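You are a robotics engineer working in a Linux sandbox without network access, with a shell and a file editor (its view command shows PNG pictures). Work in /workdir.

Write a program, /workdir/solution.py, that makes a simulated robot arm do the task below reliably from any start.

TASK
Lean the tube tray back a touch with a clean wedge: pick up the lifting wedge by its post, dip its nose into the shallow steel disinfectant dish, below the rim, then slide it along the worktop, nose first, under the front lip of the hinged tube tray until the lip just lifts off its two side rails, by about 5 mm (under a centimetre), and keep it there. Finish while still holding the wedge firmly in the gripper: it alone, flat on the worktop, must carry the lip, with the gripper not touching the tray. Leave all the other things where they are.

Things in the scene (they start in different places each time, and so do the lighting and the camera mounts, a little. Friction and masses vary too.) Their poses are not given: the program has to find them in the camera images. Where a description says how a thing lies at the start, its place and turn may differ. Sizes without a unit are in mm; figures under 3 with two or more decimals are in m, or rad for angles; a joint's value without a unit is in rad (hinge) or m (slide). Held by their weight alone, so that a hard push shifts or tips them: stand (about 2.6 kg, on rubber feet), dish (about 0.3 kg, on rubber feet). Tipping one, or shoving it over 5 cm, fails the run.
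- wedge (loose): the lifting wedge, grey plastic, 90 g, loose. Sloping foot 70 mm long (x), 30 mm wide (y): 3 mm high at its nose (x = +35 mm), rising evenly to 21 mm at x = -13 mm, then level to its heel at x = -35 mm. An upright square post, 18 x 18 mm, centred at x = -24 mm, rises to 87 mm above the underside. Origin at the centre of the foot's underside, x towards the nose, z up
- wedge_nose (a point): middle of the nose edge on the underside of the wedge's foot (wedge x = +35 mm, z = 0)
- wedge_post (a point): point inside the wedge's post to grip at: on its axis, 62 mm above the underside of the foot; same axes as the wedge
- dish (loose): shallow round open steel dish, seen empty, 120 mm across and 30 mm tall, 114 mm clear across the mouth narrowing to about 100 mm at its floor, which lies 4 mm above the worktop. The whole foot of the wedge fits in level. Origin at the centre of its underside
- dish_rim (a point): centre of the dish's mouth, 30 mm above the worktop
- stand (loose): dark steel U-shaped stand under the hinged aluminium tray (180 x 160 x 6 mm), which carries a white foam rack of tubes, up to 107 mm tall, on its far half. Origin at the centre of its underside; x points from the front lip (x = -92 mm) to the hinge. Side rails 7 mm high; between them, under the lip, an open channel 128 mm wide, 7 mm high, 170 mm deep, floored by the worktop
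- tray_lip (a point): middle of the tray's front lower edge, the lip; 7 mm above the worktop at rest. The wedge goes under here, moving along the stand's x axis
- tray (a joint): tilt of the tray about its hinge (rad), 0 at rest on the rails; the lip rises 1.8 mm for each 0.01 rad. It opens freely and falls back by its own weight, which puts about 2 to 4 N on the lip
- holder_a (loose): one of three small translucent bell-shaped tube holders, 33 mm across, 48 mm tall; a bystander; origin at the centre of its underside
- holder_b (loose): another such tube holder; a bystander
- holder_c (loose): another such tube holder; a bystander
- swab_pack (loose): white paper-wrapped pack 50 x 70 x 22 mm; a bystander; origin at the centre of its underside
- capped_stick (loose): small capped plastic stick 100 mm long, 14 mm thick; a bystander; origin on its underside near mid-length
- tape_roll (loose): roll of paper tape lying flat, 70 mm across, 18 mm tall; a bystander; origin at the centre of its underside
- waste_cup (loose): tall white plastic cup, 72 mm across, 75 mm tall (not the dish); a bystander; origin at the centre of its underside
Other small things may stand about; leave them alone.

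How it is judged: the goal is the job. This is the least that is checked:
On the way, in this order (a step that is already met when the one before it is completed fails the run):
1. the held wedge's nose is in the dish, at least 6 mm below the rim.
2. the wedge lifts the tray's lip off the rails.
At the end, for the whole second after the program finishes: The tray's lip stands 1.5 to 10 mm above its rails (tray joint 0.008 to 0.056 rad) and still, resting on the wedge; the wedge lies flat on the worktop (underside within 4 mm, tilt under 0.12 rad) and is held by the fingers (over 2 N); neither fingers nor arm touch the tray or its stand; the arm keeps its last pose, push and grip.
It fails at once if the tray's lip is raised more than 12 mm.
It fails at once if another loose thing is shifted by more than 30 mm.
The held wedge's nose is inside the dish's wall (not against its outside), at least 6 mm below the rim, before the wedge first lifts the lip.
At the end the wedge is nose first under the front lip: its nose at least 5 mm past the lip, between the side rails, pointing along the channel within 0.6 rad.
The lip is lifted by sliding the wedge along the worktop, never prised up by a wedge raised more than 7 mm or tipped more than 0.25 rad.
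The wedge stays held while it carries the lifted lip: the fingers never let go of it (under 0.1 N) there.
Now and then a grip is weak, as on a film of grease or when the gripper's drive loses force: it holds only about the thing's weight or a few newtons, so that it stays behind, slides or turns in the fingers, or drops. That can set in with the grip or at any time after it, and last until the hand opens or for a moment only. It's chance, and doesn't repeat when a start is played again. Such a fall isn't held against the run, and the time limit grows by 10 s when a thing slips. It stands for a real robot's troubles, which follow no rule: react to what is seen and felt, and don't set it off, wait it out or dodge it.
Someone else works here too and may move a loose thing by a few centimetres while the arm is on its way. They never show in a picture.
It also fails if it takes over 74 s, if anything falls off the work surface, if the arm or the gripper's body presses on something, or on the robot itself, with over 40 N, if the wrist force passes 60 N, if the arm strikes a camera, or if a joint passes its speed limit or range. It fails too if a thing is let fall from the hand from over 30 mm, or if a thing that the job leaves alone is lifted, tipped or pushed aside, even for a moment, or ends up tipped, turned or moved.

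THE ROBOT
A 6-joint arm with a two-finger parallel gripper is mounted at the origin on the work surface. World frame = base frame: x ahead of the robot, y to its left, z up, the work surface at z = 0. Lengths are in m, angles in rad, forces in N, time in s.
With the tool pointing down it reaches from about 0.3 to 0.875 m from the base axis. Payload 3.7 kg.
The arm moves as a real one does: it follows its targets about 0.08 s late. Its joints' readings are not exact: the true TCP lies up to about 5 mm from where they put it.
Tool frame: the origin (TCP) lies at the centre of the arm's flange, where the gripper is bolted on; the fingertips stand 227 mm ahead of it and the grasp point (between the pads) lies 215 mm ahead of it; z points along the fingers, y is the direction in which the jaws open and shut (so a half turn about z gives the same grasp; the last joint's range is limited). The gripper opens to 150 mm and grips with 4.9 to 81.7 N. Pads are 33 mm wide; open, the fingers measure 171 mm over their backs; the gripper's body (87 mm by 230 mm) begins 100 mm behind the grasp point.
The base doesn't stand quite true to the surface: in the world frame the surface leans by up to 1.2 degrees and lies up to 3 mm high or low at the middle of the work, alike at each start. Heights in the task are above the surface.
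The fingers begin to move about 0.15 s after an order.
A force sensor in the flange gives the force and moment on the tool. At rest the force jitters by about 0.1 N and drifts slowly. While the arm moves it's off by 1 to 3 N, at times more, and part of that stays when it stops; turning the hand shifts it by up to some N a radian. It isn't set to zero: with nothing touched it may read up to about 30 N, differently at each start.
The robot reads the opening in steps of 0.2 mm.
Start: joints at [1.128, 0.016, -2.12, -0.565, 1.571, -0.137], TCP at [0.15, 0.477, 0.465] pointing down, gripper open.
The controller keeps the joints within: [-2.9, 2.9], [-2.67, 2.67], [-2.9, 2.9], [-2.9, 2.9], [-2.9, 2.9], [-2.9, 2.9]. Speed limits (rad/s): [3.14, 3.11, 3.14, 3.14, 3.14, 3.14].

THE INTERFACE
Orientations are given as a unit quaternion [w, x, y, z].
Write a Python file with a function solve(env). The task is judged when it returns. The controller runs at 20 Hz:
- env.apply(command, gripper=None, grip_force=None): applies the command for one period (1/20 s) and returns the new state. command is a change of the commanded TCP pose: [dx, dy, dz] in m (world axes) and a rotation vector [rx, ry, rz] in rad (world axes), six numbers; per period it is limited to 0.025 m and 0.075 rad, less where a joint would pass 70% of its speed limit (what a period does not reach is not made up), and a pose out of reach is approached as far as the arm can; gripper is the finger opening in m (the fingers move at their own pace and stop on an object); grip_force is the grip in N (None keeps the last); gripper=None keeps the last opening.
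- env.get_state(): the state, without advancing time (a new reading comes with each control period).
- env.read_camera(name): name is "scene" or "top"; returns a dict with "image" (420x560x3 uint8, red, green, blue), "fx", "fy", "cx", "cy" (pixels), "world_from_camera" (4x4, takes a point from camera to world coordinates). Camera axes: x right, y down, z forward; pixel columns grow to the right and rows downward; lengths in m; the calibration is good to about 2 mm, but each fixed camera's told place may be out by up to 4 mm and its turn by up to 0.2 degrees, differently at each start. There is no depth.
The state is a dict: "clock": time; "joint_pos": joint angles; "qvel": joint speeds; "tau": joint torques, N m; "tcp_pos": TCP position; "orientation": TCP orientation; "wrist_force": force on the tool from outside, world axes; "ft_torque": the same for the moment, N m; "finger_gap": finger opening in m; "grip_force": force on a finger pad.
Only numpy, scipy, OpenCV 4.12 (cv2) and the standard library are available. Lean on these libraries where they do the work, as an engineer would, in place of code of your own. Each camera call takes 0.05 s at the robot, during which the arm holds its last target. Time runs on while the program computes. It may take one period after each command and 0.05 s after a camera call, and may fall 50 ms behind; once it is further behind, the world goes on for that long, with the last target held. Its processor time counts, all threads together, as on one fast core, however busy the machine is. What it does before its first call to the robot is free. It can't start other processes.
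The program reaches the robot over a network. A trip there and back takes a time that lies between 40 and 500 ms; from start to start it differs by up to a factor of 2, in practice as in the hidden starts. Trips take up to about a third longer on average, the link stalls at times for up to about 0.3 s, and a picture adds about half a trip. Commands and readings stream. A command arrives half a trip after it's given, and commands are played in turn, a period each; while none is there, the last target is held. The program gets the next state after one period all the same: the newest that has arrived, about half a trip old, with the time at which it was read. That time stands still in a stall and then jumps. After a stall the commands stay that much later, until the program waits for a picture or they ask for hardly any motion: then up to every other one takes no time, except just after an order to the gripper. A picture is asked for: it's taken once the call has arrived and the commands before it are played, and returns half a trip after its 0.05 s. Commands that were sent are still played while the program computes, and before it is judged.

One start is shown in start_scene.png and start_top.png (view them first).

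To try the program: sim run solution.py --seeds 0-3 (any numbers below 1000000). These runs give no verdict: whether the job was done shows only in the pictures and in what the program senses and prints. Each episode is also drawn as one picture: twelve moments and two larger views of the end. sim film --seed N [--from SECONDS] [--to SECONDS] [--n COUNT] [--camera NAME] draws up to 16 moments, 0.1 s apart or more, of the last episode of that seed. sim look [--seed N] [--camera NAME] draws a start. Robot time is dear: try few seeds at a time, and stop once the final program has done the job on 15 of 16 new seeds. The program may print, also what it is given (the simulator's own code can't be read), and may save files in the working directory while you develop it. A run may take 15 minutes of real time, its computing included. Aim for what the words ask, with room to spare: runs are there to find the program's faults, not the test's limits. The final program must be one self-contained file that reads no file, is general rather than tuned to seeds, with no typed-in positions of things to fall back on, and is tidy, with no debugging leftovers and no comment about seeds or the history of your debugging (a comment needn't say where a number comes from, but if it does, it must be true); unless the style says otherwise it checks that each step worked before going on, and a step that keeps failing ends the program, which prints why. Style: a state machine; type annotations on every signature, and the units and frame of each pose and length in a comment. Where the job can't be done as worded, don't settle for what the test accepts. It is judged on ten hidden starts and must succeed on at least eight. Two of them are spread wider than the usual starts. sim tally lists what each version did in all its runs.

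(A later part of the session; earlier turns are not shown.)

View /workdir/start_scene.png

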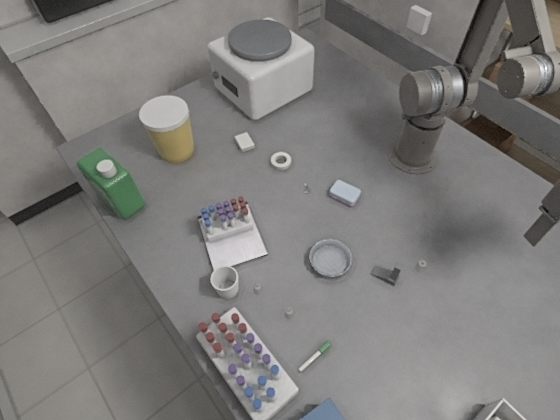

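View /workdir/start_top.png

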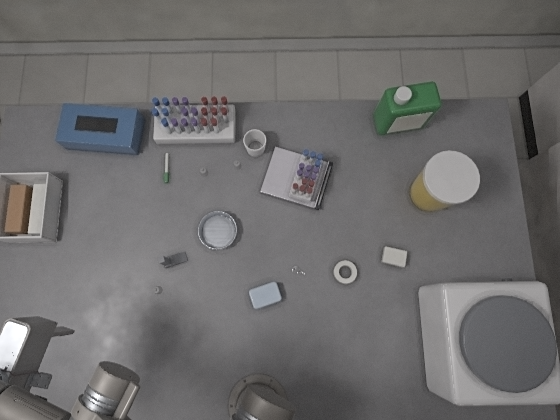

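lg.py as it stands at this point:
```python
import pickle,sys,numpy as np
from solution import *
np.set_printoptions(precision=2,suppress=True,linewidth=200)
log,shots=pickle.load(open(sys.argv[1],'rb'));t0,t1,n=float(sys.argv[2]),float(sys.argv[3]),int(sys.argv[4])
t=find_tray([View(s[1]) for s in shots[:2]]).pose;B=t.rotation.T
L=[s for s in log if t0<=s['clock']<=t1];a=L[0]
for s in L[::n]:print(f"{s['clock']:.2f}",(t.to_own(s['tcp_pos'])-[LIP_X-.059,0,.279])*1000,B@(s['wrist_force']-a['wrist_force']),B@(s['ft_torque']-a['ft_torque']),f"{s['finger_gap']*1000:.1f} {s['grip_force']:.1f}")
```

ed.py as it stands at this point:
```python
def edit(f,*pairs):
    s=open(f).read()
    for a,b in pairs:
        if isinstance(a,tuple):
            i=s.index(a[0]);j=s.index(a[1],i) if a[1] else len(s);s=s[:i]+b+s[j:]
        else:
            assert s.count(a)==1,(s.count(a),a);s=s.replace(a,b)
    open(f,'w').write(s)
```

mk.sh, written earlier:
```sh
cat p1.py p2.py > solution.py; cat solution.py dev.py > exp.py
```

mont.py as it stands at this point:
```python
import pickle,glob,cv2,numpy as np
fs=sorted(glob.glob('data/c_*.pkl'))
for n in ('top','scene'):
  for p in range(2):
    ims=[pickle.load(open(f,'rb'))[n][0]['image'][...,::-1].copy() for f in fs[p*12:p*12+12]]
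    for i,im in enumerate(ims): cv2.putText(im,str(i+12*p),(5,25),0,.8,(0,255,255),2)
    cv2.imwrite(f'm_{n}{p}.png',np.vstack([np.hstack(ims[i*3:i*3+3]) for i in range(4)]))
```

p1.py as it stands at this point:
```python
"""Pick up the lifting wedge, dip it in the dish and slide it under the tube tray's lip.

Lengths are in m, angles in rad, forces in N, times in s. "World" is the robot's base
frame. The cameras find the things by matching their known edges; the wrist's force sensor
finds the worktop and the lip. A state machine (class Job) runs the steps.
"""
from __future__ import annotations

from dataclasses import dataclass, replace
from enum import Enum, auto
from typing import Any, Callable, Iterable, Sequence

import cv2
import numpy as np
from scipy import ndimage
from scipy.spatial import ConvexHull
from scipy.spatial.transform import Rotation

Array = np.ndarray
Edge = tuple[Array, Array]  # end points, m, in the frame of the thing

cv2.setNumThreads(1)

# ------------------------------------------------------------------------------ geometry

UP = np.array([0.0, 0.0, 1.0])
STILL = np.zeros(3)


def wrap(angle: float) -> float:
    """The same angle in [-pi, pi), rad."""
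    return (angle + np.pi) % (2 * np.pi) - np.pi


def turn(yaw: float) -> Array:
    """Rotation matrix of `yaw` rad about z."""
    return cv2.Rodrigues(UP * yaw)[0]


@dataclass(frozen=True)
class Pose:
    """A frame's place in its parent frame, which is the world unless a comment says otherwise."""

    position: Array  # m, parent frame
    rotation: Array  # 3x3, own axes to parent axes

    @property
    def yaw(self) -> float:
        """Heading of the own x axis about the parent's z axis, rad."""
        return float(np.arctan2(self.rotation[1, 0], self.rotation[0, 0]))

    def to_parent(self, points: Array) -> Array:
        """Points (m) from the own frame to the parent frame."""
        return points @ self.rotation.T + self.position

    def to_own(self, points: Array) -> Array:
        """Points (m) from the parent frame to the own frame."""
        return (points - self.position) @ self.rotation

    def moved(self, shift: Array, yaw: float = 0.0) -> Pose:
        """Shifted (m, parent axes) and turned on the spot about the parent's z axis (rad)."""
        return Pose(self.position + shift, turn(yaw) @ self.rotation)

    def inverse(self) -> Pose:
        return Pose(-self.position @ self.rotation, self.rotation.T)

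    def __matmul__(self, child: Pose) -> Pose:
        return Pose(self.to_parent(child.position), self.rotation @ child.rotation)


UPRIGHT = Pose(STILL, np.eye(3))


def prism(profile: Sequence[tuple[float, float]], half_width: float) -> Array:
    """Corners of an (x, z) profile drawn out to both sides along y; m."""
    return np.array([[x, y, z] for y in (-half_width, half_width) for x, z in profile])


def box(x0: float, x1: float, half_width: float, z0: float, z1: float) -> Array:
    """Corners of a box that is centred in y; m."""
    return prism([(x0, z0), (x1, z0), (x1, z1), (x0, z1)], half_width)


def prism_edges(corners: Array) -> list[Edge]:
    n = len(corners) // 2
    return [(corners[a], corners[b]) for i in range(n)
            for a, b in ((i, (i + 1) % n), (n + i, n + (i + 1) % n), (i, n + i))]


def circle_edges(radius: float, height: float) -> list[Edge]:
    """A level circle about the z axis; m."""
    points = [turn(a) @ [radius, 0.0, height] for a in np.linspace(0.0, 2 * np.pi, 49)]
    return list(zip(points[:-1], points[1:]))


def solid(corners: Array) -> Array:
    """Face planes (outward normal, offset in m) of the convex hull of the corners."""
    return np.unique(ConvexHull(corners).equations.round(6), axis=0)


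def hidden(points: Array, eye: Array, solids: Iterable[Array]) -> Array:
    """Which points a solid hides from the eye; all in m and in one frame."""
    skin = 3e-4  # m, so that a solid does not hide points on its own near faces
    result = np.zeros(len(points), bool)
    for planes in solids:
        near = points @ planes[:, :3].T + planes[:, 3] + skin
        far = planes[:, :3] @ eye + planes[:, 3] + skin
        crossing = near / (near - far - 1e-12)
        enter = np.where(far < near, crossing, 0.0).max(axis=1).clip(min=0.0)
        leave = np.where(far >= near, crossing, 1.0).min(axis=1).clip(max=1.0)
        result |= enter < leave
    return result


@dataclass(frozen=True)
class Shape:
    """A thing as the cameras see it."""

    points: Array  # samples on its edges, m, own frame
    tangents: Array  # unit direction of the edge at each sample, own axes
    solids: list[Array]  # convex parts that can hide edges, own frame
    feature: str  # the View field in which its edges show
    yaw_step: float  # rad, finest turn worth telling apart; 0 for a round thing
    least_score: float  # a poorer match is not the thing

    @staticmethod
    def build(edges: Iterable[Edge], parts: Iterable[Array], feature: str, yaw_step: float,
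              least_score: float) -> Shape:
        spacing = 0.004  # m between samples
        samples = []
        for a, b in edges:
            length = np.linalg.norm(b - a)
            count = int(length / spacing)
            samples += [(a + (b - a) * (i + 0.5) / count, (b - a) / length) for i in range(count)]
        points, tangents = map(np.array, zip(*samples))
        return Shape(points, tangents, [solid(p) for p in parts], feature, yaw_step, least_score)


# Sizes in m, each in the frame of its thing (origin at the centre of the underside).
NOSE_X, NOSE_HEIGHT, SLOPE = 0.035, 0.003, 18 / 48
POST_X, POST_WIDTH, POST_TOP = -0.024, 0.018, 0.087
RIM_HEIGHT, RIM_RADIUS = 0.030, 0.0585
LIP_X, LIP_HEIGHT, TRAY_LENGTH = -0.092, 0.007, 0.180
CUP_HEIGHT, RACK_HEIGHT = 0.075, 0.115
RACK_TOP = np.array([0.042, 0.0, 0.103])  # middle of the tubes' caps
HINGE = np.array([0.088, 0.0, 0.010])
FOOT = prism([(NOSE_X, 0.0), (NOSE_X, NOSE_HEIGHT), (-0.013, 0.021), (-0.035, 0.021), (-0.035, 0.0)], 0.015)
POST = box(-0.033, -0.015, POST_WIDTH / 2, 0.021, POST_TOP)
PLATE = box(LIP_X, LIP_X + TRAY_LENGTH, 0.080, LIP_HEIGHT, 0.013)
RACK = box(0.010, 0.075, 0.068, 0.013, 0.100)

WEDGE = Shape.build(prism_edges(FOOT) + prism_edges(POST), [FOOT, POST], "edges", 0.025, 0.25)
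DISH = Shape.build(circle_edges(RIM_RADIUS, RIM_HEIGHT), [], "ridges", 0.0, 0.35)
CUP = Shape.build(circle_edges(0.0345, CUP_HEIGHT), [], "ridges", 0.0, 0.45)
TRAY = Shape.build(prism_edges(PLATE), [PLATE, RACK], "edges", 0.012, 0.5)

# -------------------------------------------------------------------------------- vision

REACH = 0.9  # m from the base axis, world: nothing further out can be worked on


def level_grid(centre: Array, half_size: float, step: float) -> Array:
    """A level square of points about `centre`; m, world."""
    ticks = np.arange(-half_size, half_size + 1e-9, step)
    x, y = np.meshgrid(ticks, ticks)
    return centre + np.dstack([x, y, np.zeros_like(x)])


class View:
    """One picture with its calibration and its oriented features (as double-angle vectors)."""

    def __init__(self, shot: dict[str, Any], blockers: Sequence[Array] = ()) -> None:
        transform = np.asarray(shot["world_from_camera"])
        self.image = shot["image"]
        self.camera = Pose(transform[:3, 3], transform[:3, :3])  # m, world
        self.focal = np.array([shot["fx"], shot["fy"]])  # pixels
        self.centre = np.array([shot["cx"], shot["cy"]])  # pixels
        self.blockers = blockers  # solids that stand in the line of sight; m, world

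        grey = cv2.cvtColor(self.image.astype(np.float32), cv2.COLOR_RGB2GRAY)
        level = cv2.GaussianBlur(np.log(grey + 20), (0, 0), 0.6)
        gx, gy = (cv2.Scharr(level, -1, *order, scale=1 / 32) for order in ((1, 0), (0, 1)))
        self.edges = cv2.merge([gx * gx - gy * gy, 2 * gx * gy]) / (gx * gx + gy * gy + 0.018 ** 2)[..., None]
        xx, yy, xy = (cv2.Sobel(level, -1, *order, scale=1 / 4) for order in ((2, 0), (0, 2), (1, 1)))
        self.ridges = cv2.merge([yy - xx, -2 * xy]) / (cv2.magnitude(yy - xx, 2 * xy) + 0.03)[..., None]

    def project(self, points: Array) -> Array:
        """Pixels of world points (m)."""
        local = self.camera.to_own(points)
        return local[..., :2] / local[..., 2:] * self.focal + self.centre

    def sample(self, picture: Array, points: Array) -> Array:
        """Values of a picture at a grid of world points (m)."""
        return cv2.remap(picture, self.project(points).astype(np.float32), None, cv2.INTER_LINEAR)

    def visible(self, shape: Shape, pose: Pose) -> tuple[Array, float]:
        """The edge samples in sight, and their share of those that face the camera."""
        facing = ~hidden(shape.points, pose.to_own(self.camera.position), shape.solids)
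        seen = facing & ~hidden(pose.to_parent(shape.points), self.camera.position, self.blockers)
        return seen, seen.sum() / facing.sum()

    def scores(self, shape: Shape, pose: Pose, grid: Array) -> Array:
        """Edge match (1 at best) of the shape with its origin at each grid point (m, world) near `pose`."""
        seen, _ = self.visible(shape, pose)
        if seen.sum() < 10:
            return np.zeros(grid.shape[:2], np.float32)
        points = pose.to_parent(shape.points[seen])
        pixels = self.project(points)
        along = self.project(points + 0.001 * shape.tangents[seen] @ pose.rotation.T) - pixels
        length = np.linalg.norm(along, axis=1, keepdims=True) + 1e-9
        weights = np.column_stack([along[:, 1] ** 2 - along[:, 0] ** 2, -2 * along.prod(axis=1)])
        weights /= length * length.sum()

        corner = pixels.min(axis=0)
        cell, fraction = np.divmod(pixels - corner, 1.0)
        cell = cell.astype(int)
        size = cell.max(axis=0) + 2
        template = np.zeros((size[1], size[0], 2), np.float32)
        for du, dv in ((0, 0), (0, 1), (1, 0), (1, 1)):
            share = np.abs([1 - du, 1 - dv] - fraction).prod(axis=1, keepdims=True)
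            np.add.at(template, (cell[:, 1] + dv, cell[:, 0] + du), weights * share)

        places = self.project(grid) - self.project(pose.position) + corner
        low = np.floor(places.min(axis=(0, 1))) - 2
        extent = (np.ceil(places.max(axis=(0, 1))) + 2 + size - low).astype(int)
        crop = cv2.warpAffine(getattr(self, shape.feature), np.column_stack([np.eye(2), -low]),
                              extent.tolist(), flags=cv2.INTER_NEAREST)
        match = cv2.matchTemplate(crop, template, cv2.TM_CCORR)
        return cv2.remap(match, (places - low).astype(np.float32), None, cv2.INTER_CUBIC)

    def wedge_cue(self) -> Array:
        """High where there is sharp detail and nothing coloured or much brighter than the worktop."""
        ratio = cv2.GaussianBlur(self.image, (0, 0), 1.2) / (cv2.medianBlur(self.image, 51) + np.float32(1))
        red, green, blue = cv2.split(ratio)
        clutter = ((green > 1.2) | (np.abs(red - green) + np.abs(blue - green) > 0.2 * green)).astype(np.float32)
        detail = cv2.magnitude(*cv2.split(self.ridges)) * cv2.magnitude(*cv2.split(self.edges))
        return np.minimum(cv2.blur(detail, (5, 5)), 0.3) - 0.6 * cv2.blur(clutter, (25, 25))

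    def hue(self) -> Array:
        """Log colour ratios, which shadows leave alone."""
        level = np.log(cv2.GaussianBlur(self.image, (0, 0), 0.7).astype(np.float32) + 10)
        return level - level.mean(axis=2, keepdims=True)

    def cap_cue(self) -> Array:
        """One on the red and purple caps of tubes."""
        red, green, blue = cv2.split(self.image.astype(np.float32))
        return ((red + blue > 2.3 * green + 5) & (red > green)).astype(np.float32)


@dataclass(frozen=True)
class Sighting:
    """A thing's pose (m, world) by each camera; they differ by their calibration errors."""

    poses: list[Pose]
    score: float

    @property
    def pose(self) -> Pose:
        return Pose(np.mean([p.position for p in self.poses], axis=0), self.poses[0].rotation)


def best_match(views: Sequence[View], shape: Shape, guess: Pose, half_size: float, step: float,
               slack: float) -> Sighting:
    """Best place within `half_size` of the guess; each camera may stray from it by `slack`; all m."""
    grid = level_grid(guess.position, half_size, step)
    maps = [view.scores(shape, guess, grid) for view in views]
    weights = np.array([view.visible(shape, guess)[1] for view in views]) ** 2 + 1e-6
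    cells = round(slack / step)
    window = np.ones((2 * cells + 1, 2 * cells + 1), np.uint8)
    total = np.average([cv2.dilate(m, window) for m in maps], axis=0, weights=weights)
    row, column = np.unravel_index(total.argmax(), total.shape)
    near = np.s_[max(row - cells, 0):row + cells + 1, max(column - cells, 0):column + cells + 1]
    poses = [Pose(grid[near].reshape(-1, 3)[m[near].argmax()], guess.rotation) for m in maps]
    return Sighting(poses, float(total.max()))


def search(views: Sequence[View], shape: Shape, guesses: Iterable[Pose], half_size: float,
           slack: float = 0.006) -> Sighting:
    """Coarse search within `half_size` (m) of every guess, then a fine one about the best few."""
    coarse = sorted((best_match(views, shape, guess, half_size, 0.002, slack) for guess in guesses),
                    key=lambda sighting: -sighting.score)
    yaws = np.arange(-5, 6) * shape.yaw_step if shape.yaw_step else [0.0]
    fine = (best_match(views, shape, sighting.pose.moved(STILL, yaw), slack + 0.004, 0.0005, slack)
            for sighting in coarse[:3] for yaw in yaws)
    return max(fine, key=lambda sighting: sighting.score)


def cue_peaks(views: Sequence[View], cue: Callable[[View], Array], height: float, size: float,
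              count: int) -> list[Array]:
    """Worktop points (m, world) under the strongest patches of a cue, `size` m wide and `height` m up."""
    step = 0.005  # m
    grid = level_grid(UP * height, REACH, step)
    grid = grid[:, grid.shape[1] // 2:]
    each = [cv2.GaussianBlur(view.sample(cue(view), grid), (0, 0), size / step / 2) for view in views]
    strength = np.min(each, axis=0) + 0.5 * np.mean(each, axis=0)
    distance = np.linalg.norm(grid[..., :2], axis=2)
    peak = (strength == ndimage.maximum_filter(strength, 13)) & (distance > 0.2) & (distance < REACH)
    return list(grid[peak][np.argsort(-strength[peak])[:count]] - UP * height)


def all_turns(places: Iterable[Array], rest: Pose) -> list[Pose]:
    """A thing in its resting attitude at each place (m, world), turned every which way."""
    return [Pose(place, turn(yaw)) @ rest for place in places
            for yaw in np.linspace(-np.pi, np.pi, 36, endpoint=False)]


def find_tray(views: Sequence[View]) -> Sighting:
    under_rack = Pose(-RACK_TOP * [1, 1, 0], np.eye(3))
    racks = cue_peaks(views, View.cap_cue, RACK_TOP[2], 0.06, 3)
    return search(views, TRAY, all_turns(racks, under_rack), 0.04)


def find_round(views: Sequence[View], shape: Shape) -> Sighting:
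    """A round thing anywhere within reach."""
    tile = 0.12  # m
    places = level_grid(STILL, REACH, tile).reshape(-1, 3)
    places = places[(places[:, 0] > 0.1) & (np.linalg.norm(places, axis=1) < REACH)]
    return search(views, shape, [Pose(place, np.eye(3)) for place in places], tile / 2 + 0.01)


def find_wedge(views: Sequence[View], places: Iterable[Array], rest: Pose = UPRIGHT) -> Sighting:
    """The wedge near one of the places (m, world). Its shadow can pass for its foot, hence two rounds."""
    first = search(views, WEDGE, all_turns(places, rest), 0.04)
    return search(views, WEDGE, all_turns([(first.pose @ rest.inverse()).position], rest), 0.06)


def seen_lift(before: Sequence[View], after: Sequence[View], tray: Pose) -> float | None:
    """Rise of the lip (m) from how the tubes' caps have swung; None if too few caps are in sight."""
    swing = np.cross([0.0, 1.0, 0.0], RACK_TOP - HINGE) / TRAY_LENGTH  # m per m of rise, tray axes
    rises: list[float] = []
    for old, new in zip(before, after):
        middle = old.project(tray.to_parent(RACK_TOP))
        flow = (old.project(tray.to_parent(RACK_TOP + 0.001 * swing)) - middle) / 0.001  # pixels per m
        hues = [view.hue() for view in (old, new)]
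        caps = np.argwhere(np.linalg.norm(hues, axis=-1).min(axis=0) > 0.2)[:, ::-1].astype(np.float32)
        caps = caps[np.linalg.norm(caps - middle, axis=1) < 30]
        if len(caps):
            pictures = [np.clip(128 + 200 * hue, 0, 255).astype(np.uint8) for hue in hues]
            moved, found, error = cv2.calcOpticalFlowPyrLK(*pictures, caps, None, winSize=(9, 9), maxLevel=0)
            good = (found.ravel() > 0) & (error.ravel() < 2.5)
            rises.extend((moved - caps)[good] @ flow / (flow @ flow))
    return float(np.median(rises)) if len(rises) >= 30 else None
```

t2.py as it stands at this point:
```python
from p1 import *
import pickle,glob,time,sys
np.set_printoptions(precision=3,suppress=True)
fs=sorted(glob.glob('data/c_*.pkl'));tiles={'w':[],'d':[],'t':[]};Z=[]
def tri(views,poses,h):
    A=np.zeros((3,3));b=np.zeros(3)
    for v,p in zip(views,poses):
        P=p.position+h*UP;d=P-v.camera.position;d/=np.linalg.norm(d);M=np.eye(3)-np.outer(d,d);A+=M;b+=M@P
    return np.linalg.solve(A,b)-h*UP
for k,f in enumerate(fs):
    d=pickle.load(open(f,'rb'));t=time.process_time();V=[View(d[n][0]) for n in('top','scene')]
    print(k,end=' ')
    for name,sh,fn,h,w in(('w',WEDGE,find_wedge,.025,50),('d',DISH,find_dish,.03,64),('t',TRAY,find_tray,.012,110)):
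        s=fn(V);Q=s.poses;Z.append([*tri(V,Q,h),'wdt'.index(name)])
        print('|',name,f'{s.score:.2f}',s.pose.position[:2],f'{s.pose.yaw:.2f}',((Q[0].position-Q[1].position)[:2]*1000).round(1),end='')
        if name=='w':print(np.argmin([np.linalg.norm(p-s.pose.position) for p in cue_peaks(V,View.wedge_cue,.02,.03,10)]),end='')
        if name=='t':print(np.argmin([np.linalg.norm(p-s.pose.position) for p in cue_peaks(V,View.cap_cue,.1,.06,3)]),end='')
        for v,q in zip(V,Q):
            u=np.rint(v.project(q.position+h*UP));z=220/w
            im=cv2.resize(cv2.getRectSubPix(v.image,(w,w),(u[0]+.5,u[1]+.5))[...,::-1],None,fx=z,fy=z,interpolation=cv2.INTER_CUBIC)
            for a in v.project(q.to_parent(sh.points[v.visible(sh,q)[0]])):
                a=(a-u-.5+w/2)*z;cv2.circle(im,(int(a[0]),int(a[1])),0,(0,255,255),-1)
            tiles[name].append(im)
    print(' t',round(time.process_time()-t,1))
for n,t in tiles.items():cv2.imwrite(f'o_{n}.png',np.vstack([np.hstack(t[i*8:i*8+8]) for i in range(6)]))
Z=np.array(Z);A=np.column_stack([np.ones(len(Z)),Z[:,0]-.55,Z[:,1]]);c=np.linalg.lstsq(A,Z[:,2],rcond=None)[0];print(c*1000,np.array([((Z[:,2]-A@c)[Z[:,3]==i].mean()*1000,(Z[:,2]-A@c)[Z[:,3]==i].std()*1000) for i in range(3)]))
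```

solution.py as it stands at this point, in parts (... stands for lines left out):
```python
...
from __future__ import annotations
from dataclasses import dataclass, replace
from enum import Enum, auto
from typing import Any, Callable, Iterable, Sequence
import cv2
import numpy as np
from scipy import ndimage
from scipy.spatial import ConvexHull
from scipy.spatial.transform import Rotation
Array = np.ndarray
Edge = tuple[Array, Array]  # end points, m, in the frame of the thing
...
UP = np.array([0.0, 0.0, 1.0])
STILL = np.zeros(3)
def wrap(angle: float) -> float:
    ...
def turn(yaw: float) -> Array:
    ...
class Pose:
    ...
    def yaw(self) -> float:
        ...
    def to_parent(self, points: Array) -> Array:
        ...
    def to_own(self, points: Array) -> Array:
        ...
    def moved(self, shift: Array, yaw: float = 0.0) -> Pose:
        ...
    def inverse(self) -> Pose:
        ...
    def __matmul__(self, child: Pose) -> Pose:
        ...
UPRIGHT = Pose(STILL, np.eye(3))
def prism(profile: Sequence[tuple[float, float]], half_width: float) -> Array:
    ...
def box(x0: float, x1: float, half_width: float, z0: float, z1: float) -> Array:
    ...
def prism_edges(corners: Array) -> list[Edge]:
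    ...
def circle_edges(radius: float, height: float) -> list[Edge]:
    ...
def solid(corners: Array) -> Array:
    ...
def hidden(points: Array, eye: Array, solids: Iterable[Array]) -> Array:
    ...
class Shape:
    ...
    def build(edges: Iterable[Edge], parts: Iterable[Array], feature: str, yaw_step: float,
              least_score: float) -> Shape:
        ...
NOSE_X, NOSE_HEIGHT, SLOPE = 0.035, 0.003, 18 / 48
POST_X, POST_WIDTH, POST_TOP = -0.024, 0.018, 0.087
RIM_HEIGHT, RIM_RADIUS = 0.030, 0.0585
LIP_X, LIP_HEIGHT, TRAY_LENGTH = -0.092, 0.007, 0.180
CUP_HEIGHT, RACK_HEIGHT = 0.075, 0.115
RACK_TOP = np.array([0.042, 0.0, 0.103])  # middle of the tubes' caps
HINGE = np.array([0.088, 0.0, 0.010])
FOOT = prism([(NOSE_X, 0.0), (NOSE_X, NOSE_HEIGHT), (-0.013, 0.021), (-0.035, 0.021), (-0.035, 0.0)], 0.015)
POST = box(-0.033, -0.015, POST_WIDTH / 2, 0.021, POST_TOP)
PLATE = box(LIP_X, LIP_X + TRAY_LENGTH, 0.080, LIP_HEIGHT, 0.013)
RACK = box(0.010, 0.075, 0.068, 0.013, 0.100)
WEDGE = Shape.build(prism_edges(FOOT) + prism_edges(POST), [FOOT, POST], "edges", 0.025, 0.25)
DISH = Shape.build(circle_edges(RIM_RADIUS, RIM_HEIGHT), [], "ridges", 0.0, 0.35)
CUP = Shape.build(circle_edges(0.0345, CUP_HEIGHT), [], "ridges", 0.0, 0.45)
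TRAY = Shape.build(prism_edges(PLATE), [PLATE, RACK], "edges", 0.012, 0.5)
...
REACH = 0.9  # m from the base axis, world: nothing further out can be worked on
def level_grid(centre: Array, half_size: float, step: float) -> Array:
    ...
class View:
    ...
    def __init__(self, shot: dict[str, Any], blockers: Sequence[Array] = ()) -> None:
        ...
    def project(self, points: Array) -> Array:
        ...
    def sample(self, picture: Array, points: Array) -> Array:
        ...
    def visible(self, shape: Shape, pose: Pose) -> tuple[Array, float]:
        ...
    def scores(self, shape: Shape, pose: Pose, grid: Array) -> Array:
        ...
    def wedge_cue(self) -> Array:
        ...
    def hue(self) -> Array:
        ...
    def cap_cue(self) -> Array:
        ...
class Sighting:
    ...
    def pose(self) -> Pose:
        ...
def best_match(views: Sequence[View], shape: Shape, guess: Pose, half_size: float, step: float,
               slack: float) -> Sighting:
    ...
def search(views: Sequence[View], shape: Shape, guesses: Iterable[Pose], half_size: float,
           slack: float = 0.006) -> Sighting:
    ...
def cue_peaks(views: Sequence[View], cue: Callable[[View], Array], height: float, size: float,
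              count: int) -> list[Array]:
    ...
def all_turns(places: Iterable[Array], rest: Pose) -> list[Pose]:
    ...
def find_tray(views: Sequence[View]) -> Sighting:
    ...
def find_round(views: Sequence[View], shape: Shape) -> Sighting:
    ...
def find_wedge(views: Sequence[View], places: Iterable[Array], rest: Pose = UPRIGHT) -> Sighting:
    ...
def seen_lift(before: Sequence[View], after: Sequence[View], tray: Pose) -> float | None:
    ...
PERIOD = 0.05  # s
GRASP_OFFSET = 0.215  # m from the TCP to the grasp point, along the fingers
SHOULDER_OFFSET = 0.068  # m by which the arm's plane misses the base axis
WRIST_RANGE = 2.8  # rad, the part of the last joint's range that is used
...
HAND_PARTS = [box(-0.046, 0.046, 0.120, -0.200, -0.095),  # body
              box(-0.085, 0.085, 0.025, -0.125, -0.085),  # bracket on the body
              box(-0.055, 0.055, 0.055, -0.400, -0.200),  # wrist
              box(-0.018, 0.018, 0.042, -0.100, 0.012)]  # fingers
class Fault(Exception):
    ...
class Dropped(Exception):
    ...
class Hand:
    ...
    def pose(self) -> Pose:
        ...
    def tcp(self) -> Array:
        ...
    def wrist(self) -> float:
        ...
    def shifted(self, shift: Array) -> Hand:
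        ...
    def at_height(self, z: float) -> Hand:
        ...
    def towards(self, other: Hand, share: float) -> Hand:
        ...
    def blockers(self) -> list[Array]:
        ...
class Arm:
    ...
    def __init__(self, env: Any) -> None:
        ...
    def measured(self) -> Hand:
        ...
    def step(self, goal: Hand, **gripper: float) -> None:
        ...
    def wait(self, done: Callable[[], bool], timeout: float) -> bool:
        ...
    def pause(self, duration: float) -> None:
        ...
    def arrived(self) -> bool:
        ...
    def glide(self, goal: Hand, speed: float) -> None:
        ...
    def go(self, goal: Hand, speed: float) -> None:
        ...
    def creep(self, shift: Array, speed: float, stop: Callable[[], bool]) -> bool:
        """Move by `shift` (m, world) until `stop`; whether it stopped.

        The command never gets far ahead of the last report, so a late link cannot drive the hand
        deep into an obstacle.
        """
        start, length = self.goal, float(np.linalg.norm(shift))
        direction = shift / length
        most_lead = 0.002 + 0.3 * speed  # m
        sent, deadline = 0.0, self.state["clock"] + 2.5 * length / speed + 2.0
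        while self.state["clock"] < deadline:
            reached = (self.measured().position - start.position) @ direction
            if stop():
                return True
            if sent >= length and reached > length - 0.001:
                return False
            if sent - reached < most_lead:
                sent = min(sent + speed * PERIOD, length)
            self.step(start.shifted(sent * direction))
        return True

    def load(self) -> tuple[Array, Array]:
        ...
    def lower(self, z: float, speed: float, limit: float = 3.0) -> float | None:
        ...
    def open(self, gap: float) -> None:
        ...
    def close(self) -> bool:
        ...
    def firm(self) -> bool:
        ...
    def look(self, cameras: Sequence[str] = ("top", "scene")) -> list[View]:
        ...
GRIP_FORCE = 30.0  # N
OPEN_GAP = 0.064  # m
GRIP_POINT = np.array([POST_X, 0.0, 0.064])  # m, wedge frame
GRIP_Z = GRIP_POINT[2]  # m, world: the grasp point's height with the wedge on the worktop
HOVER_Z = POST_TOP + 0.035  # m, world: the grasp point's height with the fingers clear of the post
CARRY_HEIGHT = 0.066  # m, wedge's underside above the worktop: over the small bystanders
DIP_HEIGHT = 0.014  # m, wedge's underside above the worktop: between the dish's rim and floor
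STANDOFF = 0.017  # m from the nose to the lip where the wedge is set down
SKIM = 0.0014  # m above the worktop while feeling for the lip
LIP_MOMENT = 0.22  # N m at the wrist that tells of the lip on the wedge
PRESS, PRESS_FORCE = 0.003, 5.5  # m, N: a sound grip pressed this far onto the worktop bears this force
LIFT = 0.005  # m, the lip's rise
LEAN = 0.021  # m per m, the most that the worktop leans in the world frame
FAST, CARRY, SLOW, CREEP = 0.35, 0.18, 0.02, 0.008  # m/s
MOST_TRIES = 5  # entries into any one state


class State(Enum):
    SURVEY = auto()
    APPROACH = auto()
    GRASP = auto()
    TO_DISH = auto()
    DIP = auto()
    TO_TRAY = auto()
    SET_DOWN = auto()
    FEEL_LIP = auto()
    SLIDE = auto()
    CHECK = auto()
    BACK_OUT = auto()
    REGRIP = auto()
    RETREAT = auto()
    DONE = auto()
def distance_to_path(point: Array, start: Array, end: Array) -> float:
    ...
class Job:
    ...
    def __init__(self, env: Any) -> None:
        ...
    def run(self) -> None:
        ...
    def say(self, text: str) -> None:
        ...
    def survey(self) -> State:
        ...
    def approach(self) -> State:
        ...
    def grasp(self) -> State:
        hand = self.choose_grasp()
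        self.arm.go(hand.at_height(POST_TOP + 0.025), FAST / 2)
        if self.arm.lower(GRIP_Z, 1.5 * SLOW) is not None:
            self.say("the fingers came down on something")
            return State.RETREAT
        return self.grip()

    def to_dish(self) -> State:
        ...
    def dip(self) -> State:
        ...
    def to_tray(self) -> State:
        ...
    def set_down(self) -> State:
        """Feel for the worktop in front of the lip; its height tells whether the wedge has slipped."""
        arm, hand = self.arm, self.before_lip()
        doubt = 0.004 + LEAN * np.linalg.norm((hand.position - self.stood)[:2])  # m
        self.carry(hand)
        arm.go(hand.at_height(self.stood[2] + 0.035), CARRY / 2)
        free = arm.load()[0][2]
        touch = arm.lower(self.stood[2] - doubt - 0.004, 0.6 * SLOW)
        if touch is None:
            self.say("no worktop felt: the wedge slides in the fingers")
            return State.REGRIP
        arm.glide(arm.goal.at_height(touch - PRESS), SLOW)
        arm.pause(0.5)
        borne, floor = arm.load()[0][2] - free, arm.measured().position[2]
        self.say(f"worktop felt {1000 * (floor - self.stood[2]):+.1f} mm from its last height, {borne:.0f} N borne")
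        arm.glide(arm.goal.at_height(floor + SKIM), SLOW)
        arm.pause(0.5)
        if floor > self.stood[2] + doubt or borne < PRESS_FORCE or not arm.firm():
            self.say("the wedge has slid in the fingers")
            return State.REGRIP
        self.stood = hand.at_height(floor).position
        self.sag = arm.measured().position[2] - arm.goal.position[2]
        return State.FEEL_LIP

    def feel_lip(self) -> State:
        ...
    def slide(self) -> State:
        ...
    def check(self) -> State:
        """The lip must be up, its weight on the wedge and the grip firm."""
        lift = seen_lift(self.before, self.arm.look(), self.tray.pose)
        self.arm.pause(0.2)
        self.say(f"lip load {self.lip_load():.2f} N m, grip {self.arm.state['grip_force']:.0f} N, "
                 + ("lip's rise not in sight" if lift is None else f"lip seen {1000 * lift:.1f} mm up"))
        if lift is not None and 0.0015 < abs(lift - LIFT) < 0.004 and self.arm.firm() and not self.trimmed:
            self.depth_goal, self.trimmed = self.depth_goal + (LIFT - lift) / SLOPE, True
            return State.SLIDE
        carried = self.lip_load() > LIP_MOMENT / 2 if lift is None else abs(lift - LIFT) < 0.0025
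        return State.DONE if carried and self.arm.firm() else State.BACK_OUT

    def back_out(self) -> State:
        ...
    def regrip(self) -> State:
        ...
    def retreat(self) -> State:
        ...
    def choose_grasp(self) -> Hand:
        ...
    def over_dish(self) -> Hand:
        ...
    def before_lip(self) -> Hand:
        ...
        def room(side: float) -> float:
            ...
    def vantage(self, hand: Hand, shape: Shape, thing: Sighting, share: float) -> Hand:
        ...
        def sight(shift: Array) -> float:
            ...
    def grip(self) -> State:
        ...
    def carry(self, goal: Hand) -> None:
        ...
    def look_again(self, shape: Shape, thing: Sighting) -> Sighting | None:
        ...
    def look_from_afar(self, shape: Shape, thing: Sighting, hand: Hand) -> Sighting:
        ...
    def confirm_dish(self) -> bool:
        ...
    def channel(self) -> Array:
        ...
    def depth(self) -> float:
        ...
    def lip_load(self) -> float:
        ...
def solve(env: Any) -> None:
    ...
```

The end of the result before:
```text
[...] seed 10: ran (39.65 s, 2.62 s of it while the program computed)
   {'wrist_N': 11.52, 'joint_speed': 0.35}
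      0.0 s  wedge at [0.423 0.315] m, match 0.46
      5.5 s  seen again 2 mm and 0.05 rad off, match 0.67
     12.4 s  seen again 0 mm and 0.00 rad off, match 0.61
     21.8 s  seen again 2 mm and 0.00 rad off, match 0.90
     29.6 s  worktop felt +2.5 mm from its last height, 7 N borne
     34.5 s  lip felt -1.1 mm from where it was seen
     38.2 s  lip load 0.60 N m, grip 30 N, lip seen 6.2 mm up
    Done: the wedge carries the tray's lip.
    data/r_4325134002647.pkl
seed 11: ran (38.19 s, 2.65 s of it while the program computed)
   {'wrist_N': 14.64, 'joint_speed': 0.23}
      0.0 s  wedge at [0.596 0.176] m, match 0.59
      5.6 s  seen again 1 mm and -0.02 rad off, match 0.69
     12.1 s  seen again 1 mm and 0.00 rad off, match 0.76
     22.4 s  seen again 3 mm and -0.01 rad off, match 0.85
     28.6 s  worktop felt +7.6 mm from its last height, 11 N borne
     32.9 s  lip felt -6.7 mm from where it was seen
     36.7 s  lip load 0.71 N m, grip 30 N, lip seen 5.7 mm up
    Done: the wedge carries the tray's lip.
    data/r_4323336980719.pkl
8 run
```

```bash
cd /workdir; python3 lg.py data/r_4348064636252.pkl 26.2 42 5;  python3 lg.py data/r_4293448594081.pkl 25.2 28.5 2
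```

```text
26.22 [-17.12   0.14  12.95] [0. 0. 0.] [0. 0. 0.] 17.9 30.0
26.48 [-17.11   0.18  11.3 ] [0.41 0.86 0.61] [-0.    0.    0.01] 17.9 30.0
26.75 [-17.11   0.16   8.47] [-0.    0.06  0.26] [0.01 0.01 0.01] 17.9 30.0
27.00 [-17.1    0.2    5.49] [-1.19 -1.18  6.8 ] [-0.2  -0.03 -0.01] 17.9 30.0
27.25 [-16.8    1.25   5.35] [-2.3  -4.94 30.66] [-1.38  0.34 -0.07] 17.9 30.0
27.50 [-17.08   0.21   6.24] [ 0.44  0.25 -0.16] [0.01 0.01 0.01] 17.9 30.0
27.73 [-17.11   0.13   5.91] [ 0.54  0.2  -0.12] [0.01 0.01 0.03] 17.9 30.0
27.99 [-17.11   0.12   5.83] [0.56 0.19 0.17] [0.01 0.02 0.04] 17.9 30.0
28.25 [-16.96   0.66   5.39] [-1.21 -3.81 20.49] [-0.89  0.05 -0.04] 17.9 30.0
28.49 [-16.93   0.77   5.39] [-0.97 -3.81 20.16] [-0.9   0.04 -0.04] 17.9 30.0
28.76 [-16.93   0.77   5.39] [-1.25 -3.65 20.17] [-0.9   0.06 -0.05] 17.9 30.0
28.99 [-16.93   0.77   5.39] [-1.05 -3.71 20.22] [-0.91  0.06 -0.05] 17.9 30.0
29.24 [-17.08   0.24   5.55] [0.93 0.11 2.91] [ 0.18 -0.28  0.05] 17.9 30.0
29.49 [-17.19  -0.13   7.28] [ 0.51 -0.2  -0.34] [0.02 0.01 0.04] 17.9 30.0
30.48 [-17.08   0.26   7.16] [0.59 0.   0.09] [0.   0.01 0.03] 17.9 30.0
30.74 [-17.08   0.27   7.12] [ 0.4   0.05 -0.09] [-0.    0.02  0.02] 17.9 30.0
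30.98 [-16.86   0.24   7.1 ] [ 0.44 -0.02 -0.3 ] [-0.    0.    0.03] 17.9 30.0
31.24 [-14.7   -0.02   7.03] [ 0.26 -0.27  0.05] [-0.    0.    0.03] 17.9 30.0
31.48 [-12.77  -0.09   7.08] [ 0.43  0.09 -0.26] [0.01 0.   0.01] 17.9 30.0
31.74 [-10.57   0.09   7.06] [-0.05  0.43  0.01] [ 0.01 -0.   -0.  ] 17.9 30.0
31.98 [-8.7   0.12  7.04] [ 0.23  0.32 -0.53] [-0.01 -0.01  0.02] 17.9 30.0
32.24 [-6.57  0.13  7.03] [0.4  0.34 0.1 ] [-0.01 -0.01  0.03] 17.9 30.0
32.48 [-4.91  0.13  7.03] [ 0.16 -0.58 -0.32] [ 0.01 -0.01  0.03] 17.9 30.0
32.73 [-2.83  0.14  7.03] [ 0.4  -0.59  0.17] [-0.    0.02  0.02] 17.9 30.0
32.99 [-0.76  0.14  7.03] [ 0.15 -0.84 -0.2 ] [-0.   -0.    0.03] 17.9 30.0
33.23 [1.1  0.14 7.03] [ 0.04  0.08 -0.74] [-0.    0.    0.01] 17.9 30.0
33.48 [3.08 0.12 6.98] [-0.27 -0.37 -1.02] [0.01 0.12 0.02] 17.9 30.0
33.74 [5.07 0.   6.71] [-1.22  0.01 -2.94] [0.03 0.61 0.02] 17.9 30.0
33.98 [6.47 0.32 5.97] [-2.58 -1.12  6.79] [-0.33  0.68 -0.04] 17.9 30.0
34.23 [6.52 0.41 5.91] [-3.25 -1.69  7.1 ] [-0.34  0.72 -0.05] 17.9 30.0
34.48 [6.52 0.41 5.91] [-3.01 -1.76  7.09] [-0.37  0.71 -0.06] 17.9 30.0
34.73 [6.61 0.4  5.92] [-3.61 -1.02  7.4 ] [-0.23  0.82 -0.01] 17.9 30.0
34.98 [8.27 0.3  6.03] [-2.89  0.13  3.1 ] [0.08 0.78 0.05] 17.9 30.0
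35.24 [10.45  0.28  5.98] [-3.49 -0.05  5.43] [0.07 0.8  0.02] 17.9 30.0
35.48 [12.38  0.27  5.97] [-3.86 -0.27  6.9 ] [0.04 0.82 0.02] 17.9 30.0
35.74 [14.45  0.28  5.98] [-4.06 -0.6   6.64] [0.04 0.8  0.01] 17.9 30.0
35.98 [16.32  0.28  6.  ] [-3.98  0.2   6.33] [0.06 0.81 0.02] 17.9 30.0
36.24 [18.46  0.29  6.01] [-4.32 -0.03  6.75] [0.05 0.81 0.02] 17.9 30.0
37.23 [20.89  0.29  6.04] [-3.87 -0.6   6.33] [0.06 0.74 0.03] 17.9 30.0
37.51 [20.89  0.29  6.04] [-3.67 -0.26  6.41] [0.08 0.75 0.03] 17.9 30.0
37.74 [20.89  0.3   6.04] [-3.86 -0.14  6.43] [0.07 0.76 0.  ] 17.9 30.0
38.00 [20.89  0.29  6.04] [-3.85 -0.34  6.36] [0.07 0.74 0.01] 17.9 30.0
38.26 [20.89  0.29  6.04] [-3.78 -0.5   6.21] [0.06 0.73 0.03] 17.9 30.0
38.50 [20.78  0.32  6.03] [-2.53  0.41  4.32] [0.26 0.47 0.05] 17.9 30.0
38.76 [18.95  0.56  5.93] [1.91 0.01 8.57] [ 0.09 -0.57  0.  ] 17.9 30.0
39.00 [17.17  0.65  5.91] [ 1.71 -0.17  8.59] [ 0.12 -0.53  0.01] 17.9 30.0
39.23 [17.05  0.66  5.9 ] [1.6  0.06 8.91] [ 0.12 -0.52  0.  ] 17.9 30.0
39.50 [17.05  0.66  5.9 ] [ 1.73 -0.07  8.99] [ 0.13 -0.52  0.  ] 17.9 30.0
39.76 [17.05  0.66  5.9 ] [1.83 0.06 8.83] [ 0.11 -0.51  0.02] 17.9 30.0
40.00 [17.05  0.66  5.9 ] [1.74 0.02 8.97] [ 0.11 -0.52  0.01] 17.9 30.0
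40.23 [17.05  0.66  5.9 ] [ 1.79 -0.01  8.98] [ 0.12 -0.52  0.01] 17.9 30.0
40.51 [17.05  0.66  5.9 ] [1.67 0.03 9.15] [ 0.1  -0.53  0.02] 17.9 30.0
40.76 [17.05  0.66  5.91] [ 1.48 -0.09  9.  ] [ 0.12 -0.53  0.01] 17.9 30.0
40.98 [17.05  0.66  5.9 ] [ 1.76 -0.19  8.78] [ 0.12 -0.51  0.  ] 17.9 30.0
41.25 [17.05  0.66  5.9 ] [1.46 0.02 8.76] [ 0.11 -0.51  0.03] 17.9 30.0
41.49 [17.05  0.66  5.9 ] [ 1.59 -0.04  8.76] [ 0.13 -0.51  0.02] 17.9 30.0
41.76 [17.05  0.66  5.9 ] [1.79 0.24 8.83] [ 0.14 -0.51  0.01] 17.9 30.0
42.00 [16.57  0.1   6.31] [ 0.15  0.51 -2.07] [0.13 0.2  0.03] 17.9 30.0
25.23 [-17.17   0.09   6.54] [0. 0. 0.] [0. 0. 0.] 17.9 29.7
25.33 [-17.19   0.26   6.18] [-0.25 -0.43  2.61] [-0.12 -0.   -0.04] 17.9 29.8
25.44 [-17.22   0.47   5.74] [-1.01 -1.18  6.64] [-0.19 -0.04 -0.04] 17.9 29.9
25.54 [-17.26   0.72   5.27] [-1.25 -1.83 11.69] [-0.38 -0.1  -0.05] 17.9 30.1
25.61 [-17.28   0.86   5.02] [-2.08 -0.76 12.76] [-0.16 -0.02 -0.04] 17.9 30.2
25.73 [-17.16   0.15   5.92] [ 0.35 -0.75 -1.51] [-0.02  0.01 -0.01] 17.9 30.0
25.82 [-17.15   0.07   6.14] [ 0.52 -0.22 -1.37] [ 0.03 -0.02 -0.  ] 17.9 30.0
25.93 [-17.15   0.03   5.99] [ 0.41  0.34 -1.12] [0.02 0.   0.02] 17.9 30.0
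26.03 [-17.15   0.01   6.17] [ 0.32  0.29 -1.32] [-0.   -0.   -0.01] 17.9 30.0
26.13 [-17.15   0.     6.46] [ 0.42  0.25 -1.33] [-0.   -0.01  0.01] 17.9 30.0
26.24 [-17.15  -0.01   6.66] [ 0.67  0.38 -1.41] [0.02 0.   0.01] 17.9 30.0
26.32 [-17.15  -0.01   6.69] [ 0.69 -0.05 -1.4 ] [ 0.01 -0.01  0.01] 17.9 30.0
26.37 [-17.15  -0.01   6.69] [ 0.86  0.08 -1.74] [ 0.02 -0.    0.02] 17.9 30.0
26.53 [-17.17   0.14   5.56] [ 1.09 -0.01 -1.13] [0.03 0.02 0.02] 17.9 30.0
26.63 [-17.2    0.3    5.23] [ 1.17 -1.46  6.24] [-0.41 -0.31 -0.07] 17.9 30.1
26.73 [-17.2    0.31   5.23] [ 1.81 -1.88  5.55] [-0.44 -0.4  -0.08] 17.9 30.1
26.83 [-17.2    0.31   5.23] [ 1.67 -1.5   5.62] [-0.47 -0.4  -0.08] 17.9 30.1
26.93 [-17.2    0.31   5.23] [ 1.67 -1.69  5.58] [-0.46 -0.4  -0.08] 17.9 30.1
27.02 [-17.19   0.31   5.23] [ 1.79 -1.68  5.59] [-0.47 -0.39 -0.07] 17.9 30.1
27.12 [-17.19   0.31   5.23] [ 1.73 -1.78  5.53] [-0.48 -0.4  -0.07] 17.9 30.1
27.23 [-17.2    0.31   5.23] [ 1.84 -1.9   5.87] [-0.47 -0.39 -0.09] 17.9 30.1
27.34 [-17.2    0.31   5.24] [ 1.75 -1.69  5.52] [-0.45 -0.4  -0.09] 17.9 30.1
27.44 [-17.19   0.3    5.27] [ 2.18 -1.42  4.48] [-0.38 -0.44 -0.07] 17.9 30.1
27.54 [-17.15   0.01   5.56] [ 1.33 -0.11 -0.97] [ 0.04 -0.01  0.  ] 17.9 30.0
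27.62 [-17.13  -0.21   6.06] [ 1.22 -0.13 -1.46] [ 0.02 -0.   -0.  ] 17.9 30.0
27.73 [-17.12  -0.26   6.6 ] [ 0.51 -0.22 -1.38] [ 0.01 -0.01  0.  ] 17.9 30.0
27.83 [-17.14  -0.16   6.77] [ 0.86 -0.2  -1.3 ] [ 0.02 -0.01  0.  ] 17.9 30.0
27.94 [-17.15  -0.04   6.99] [ 0.62 -0.28 -1.48] [ 0.02  0.   -0.01] 17.9 30.0
```

```bash
cd /workdir; python3 - <<'E'
from ed import edit
edit('p2.py',
(("        most_lead = ","    def load("),'''        most_lead = max(0.0035, 0.35 * speed)  # m
        sent, sent_at = 0.0, self.state["clock"]  # m, s
        while not stop():
            short = length - (self.measured().position - start.position) @ direction  # m
            stuck = self.state["clock"] - sent_at > 1.2
            if stuck or (sent >= length and short < 0.001):
                return bool(short > 0.002)
            if sent < length and sent - (length - short) < most_lead:
                sent, sent_at = min(sent + speed * PERIOD, length), self.state["clock"]
            self.step(start.shifted(sent * direction))
        return True

'''),
("until `stop`; whether it stopped.","until `stop` or an obstacle; whether it was cut short."),
("PRESS, PRESS_FORCE = 0.003, 5.5  # m, N: a sound grip pressed this far onto the worktop bears this force","PRESS_FORCE = 6.0  # N onto the worktop that a sound grip bears without sliding"),
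(("        free = arm.load()[0][2]\n        touch = arm.lower(self.stood","        self.stood = hand.at"),'''        touch = arm.lower(self.stood[2] + doubt, SLOW)
        if touch is None:
            touch = arm.lower(self.stood[2] - doubt - 0.004, CREEP)
        if touch is not None:
            arm.glide(arm.goal.at_height(touch + SKIM), SLOW)
            arm.pause(0.3)
        floor = None if touch is None else arm.lower(touch - 0.004, CREEP / 2, PRESS_FORCE)
        if floor is None or floor > self.stood[2] + doubt or not arm.firm():
            self.say("the wedge has slid in the fingers")
            return State.REGRIP
        self.say(f"worktop felt {1000 * (floor - self.stood[2]):+.1f} mm from its last height")
        arm.glide(arm.goal.at_height(floor + SKIM), SLOW)
        arm.pause(0.5)
'''),
("0.0015 < abs(lift - LIFT)","0.0018 < abs(lift - LIFT)"),
("abs(lift - LIFT) < 0.0025\n","abs(lift - LIFT) < 0.003\n"),
("self.arm.lower(GRIP_Z, 1.5 * SLOW)","self.arm.lower(GRIP_Z, 1.3 * SLOW)"),
)
E
sh mk.sh
cat > t9.py <<'E'
import solution as S
from solution import *
import pickle,glob,sys
from multiprocessing import Pool
fs=sorted(glob.glob('data/c_*.pkl'))
def feats(v,mode):
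    grey = cv2.cvtColor(v.image.astype(np.float32), cv2.COLOR_RGB2GRAY)
    sg,eps,wr,er=mode
    level = np.log(grey + 20); level=cv2.GaussianBlur(level, (0, 0), sg)
    gx, gy = (cv2.Scharr(level, -1, *order, scale=1 / 32) for order in ((1, 0), (0, 1)))
    xx, yy, xy = (cv2.Sobel(level, -1, *order, scale=1 / 4) for order in ((2, 0), (0, 2), (1, 1)))
    r=cv2.merge([xx-yy,2*xy]);m=cv2.magnitude(xx-yy,2*xy);tr=(xx+yy)
    num=cv2.merge([gx * gx - gy * gy, 2 * gx * gy])+wr*r*tr[...,None];den=gx*gx+gy*gy+wr*m*np.abs(tr)
    if er: num=cv2.GaussianBlur(num,(0,0),er);den=cv2.GaussianBlur(den,(0,0),er)
    v.edges=num/(den+eps**2)[...,None]
modes=[(.6,.018,0,0),(.6,.012,0,0),(.6,.018,.3,0),(.6,.012,.3,0),(.6,.018,1,0),(.4,.018,0,0),(.6,.012,.3,.7)]
def f(fn):
    d=pickle.load(open(fn,'rb'));V=[View(d[n][0]) for n in('top','scene')];P=cue_peaks(V,View.wedge_cue,.02,.03,8);w=find_wedge(V,P).pose;o=[]
    for m in modes:
        for v in V:feats(v,m)
        t=search(V,WEDGE,[w],.004).score
        far=[p for p in P if np.linalg.norm(p-w.position)>.1]
        fa=search(V,WEDGE,all_turns(far,UPRIGHT),.04).score
        fl=search(V,WEDGE,[g for g in all_turns([w.position],UPRIGHT) if abs(wrap(g.yaw-w.yaw))>.8],.06).score
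        o.append((t,fa/t,fl/t))
    return o
R=np.array(Pool(4).map(f,fs));np.set_printoptions(precision=2,suppress=True,linewidth=200)
for i,m in enumerate(modes):print(m,R[:,i,0].min().round(2),np.sort(R[:,i,1])[-5:],np.sort(R[:,i,2])[-5:],R[:,i,1:].mean(0),(R[:,i,0]*R[:,i,1]).max().round(2))
E
OMP_NUM_THREADS=1 python3 t9.py
```

```text
(0.6, 0.018, 0, 0) 0.35 [0.73 0.76 0.76 0.84 0.94] [0.76 0.76 0.78 0.83 0.87] [0.69 0.68] 0.39
(0.6, 0.012, 0, 0) 0.38 [0.76 0.76 0.77 0.87 0.92] [0.79 0.79 0.8  0.84 0.86] [0.7  0.69] 0.42
(0.6, 0.018, 0.3, 0) 0.43 [0.67 0.67 0.74 0.75 0.76] [0.73 0.73 0.76 0.78 0.78] [0.63 0.65] 0.4
(0.6, 0.012, 0.3, 0) 0.45 [0.67 0.67 0.74 0.76 0.78] [0.74 0.75 0.77 0.8  0.81] [0.64 0.65] 0.42
(0.6, 0.018, 1, 0) 0.46 [0.66 0.66 0.7  0.76 0.76] [0.72 0.72 0.76 0.79 0.81] [0.62 0.65] 0.43
(0.4, 0.018, 0, 0) 0.39 [0.71 0.72 0.72 0.75 0.83] [0.72 0.75 0.77 0.77 0.78] [0.65 0.64] 0.38
(0.6, 0.012, 0.3, 0.7) 0.42 [0.72 0.73 0.75 0.81 0.87] [0.77 0.78 0.79 0.83 0.83] [0.67 0.68] 0.41
```

```bash
cd /workdir; python3 - <<'E'
from ed import edit
edit('p1.py',(("        level = cv2.GaussianBlur(np.log(grey","    def project("),'''        level = cv2.GaussianBlur(np.log(grey + 20), (0, 0), 0.55)
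        gx, gy = (cv2.Scharr(level, -1, *order, scale=1 / 32) for order in ((1, 0), (0, 1)))
        xx, yy, xy = (cv2.Sobel(level, -1, *order, scale=1 / 4) for order in ((2, 0), (0, 2), (1, 1)))
        steps, lines = cv2.merge([gx * gx - gy * gy, 2 * gx * gy]), cv2.merge([xx - yy, 2 * xy])
        bend, darkness = cv2.magnitude(xx - yy, 2 * xy)[..., None], (xx + yy)[..., None]
        contrast = (gx * gx + gy * gy)[..., None] + 0.4 * bend * np.abs(darkness)
        self.edges = (steps + 0.4 * lines * darkness) / (contrast + 0.02 ** 2)  # steps and thin lines
        self.ridges = -lines / (bend + 0.03)  # thin bright lines

'''),('"edges", 0.025, 0.25','"edges", 0.025, 0.3'))
E
sh mk.sh; sed -i 's/find_dish/lambda V:find_round(V,DISH)/; s/WEDGE,find_wedge/WEDGE,lambda V:find_wedge(V,cue_peaks(V,View.wedge_cue,.02,.03,8))/' t2.py; OMP_NUM_THREADS=1 python3 t2.py
```

```text
0 | w 0.54 [0.615 0.273] -2.39 [6. 0.]0| d 0.56 [0.49  0.175] 0.00 [8.  1.5]| t 0.92 [ 0.5  -0.34] -2.21 [12.   4.5]0 t 2.0
1 | w 0.53 [0.571 0.404] 2.79 [-9.  2.]0| d 0.56 [0.576 0.087] 0.00 [-6.  4.]| t 0.93 [ 0.552 -0.225] -1.73 [-2.5  4. ]0 t 2.1
2 | w 0.51 [0.545 0.356] 0.25 [-0.5 -6.5]0| d 0.55 [0.628 0.15 ] 0.00 [ 4.5 -4. ]| t 0.91 [ 0.559 -0.159] -1.81 [ 9. -5.]0 t 2.0
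3 | w 0.59 [0.526 0.331] 1.99 [-1.  -5.5]1| d 0.61 [0.524 0.107] 0.00 [-1. -3.]| t 0.85 [ 0.465 -0.217] -1.61 [ 2.5 -1. ]0 t 2.0
4 | w 0.61 [0.353 0.259] 1.75 [0.5 2. ]0| d 0.62 [0.405 0.437] 0.00 [-2.  -1.5]| t 0.92 [ 0.558 -0.081] -1.51 [2.5 1. ]0 t 2.0
5 | w 0.56 [0.535 0.415] 1.50 [-4.5 -6. ]0| d 0.54 [0.655 0.136] 0.00 [-2.5 -5. ]| t 0.91 [ 0.538 -0.241] -2.07 [-1.5 -2. ]0 t 2.0
6 | w 0.57 [0.585 0.051] -0.75 [-7.  0.]0| d 0.53 [0.482 0.417] 0.00 [-8.5 -5.5]| t 0.90 [ 0.504 -0.238] -1.77 [-4.5  1. ]0 t 2.0
7 | w 0.53 [0.422 0.315] 0.72 [-4.5 -5. ]0| d 0.58 [0.65  0.214] 0.00 [-3.5 -5. ]| t 0.90 [ 0.617 -0.246] -1.98 [-1. -2.]0 t 2.0
8 | w 0.52 [0.585 0.134] -3.04 [ 7. -4.]0| d 0.62 [0.53  0.396] 0.00 [ 4.  -4.5]| t 0.90 [ 0.524 -0.171] -1.69 [10. -3.]0 t 2.0
9 | w 0.45 [0.573 0.154] -1.27 [-5.  -3.5]1| d 0.64 [0.525 0.29 ] 0.00 [-5.5 -2.5]| t 0.93 [ 0.441 -0.147] -1.42 [-0.5 -1. ]0 t 2.0
10 | w 0.55 [0.449 0.326] -1.99 [-2.  -3.5]0| d 0.60 [0.616 0.204] 0.00 [-1.5 -3.5]| t 0.91 [ 0.6   -0.138] -1.96 [ 4.5 -2.5]0 t 2.1
11 | w 0.62 [0.596 0.176] -0.95 [-7.5 -1.5]1| d 0.64 [0.591 0.314] 0.00 [-7.  -1.5]| t 0.87 [ 0.409 -0.327] -1.90 [-2.  6.]0 t 2.0
12 | w 0.66 [0.515 0.387] -1.27 [-2. -1.]0| d 0.58 [0.583 0.082] 0.00 [3. 0.]| t 0.90 [ 0.507 -0.166] -1.81 [8. 1.]0 t 2.0
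13 | w 0.54 [0.472 0.468] -1.94 [-3. -1.]1| d 0.62 [0.5  0.19] 0.00 [-3.5 -0.5]| t 0.91 [ 0.517 -0.225] -1.56 [-0.5  2. ]0 t 2.1
14 | w 0.61 [0.44  0.103] 2.37 [-4.5 -1.5]1| d 0.59 [0.623 0.32 ] 0.00 [-5.5 -2. ]| t 0.90 [ 0.603 -0.1  ] -0.81 [ 1.  -0.5]0 t 2.1
15 | w 0.64 [0.502 0.208] -1.32 [-10.5   2.5]0| d 0.54 [0.63  0.298] 0.00 [-11.    3.5]| t 0.92 [ 0.487 -0.299] -2.21 [-6.  8.]0 t 2.1
16 | w 0.51 [0.629 0.158] -2.72 [-5. -1.]1| d 0.53 [0.614 0.345] 0.00 [-4.5 -1.5]| t 0.90 [ 0.655 -0.204] -1.58 [0.5 3. ]1 t 2.0
17 | w 0.48 [0.511 0.228] -2.24 [-5. -1.]0| d 0.53 [0.572 0.374] 0.00 [-4.5 -3.5]| t 0.90 [ 0.51  -0.229] -2.14 [-0.5 -3.5]0 t 2.1
18 | w 0.55 [0.432 0.326] 0.07 [ -7.  -11.5]1| d 0.71 [0.463 0.06 ] 0.00 [ -3.5 -10. ]| t 0.91 [ 0.552 -0.184] -1.62 [-1.5  1.5]0 t 2.1
19 | w 0.57 [0.558 0.163] -1.45 [1.5 0.5]0| d 0.52 [0.531 0.283] 0.00 [ 1.5 -0.5]| t 0.92 [ 0.551 -0.257] -2.33 [8. 5.]0 t 2.1
20 | w 0.60 [0.665 0.243] 1.52 [1. 2.]2| d 0.57 [0.463 0.25 ] 0.00 [3.5 5. ]| t 0.89 [ 0.543 -0.106] -1.69 [5.5 2.5]0 t 2.1
21 | w 0.59 [0.572 0.299] 1.92 [ 1.  -7.5]0| d 0.58 [0.464 0.442] 0.00 [ 0.  -5.5]| t 0.92 [ 0.52  -0.209] -1.36 [ 7.5 -1.5]0 t 2.2
22 | w 0.60 [0.472 0.022] -2.52 [-0.5 -1. ]1| d 0.61 [0.503 0.367] 0.00 [-5.  -2.5]| t 0.91 [ 0.498 -0.254] -1.28 [2.5 1. ]0 t 2.2
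23 | w 0.57 [0.454 0.342] -2.92 [ 0. -6.]1| d 0.63 [0.62  0.101] 0.00 [ 2. -7.]| t 0.91 [ 0.534 -0.265] -2.06 [ 6. -7.]1 t 2.2
[ -0.582  -1.822 -14.668] [[-0.456  5.151]
 [ 0.092  5.545]
 [ 0.363  4.838]]
```

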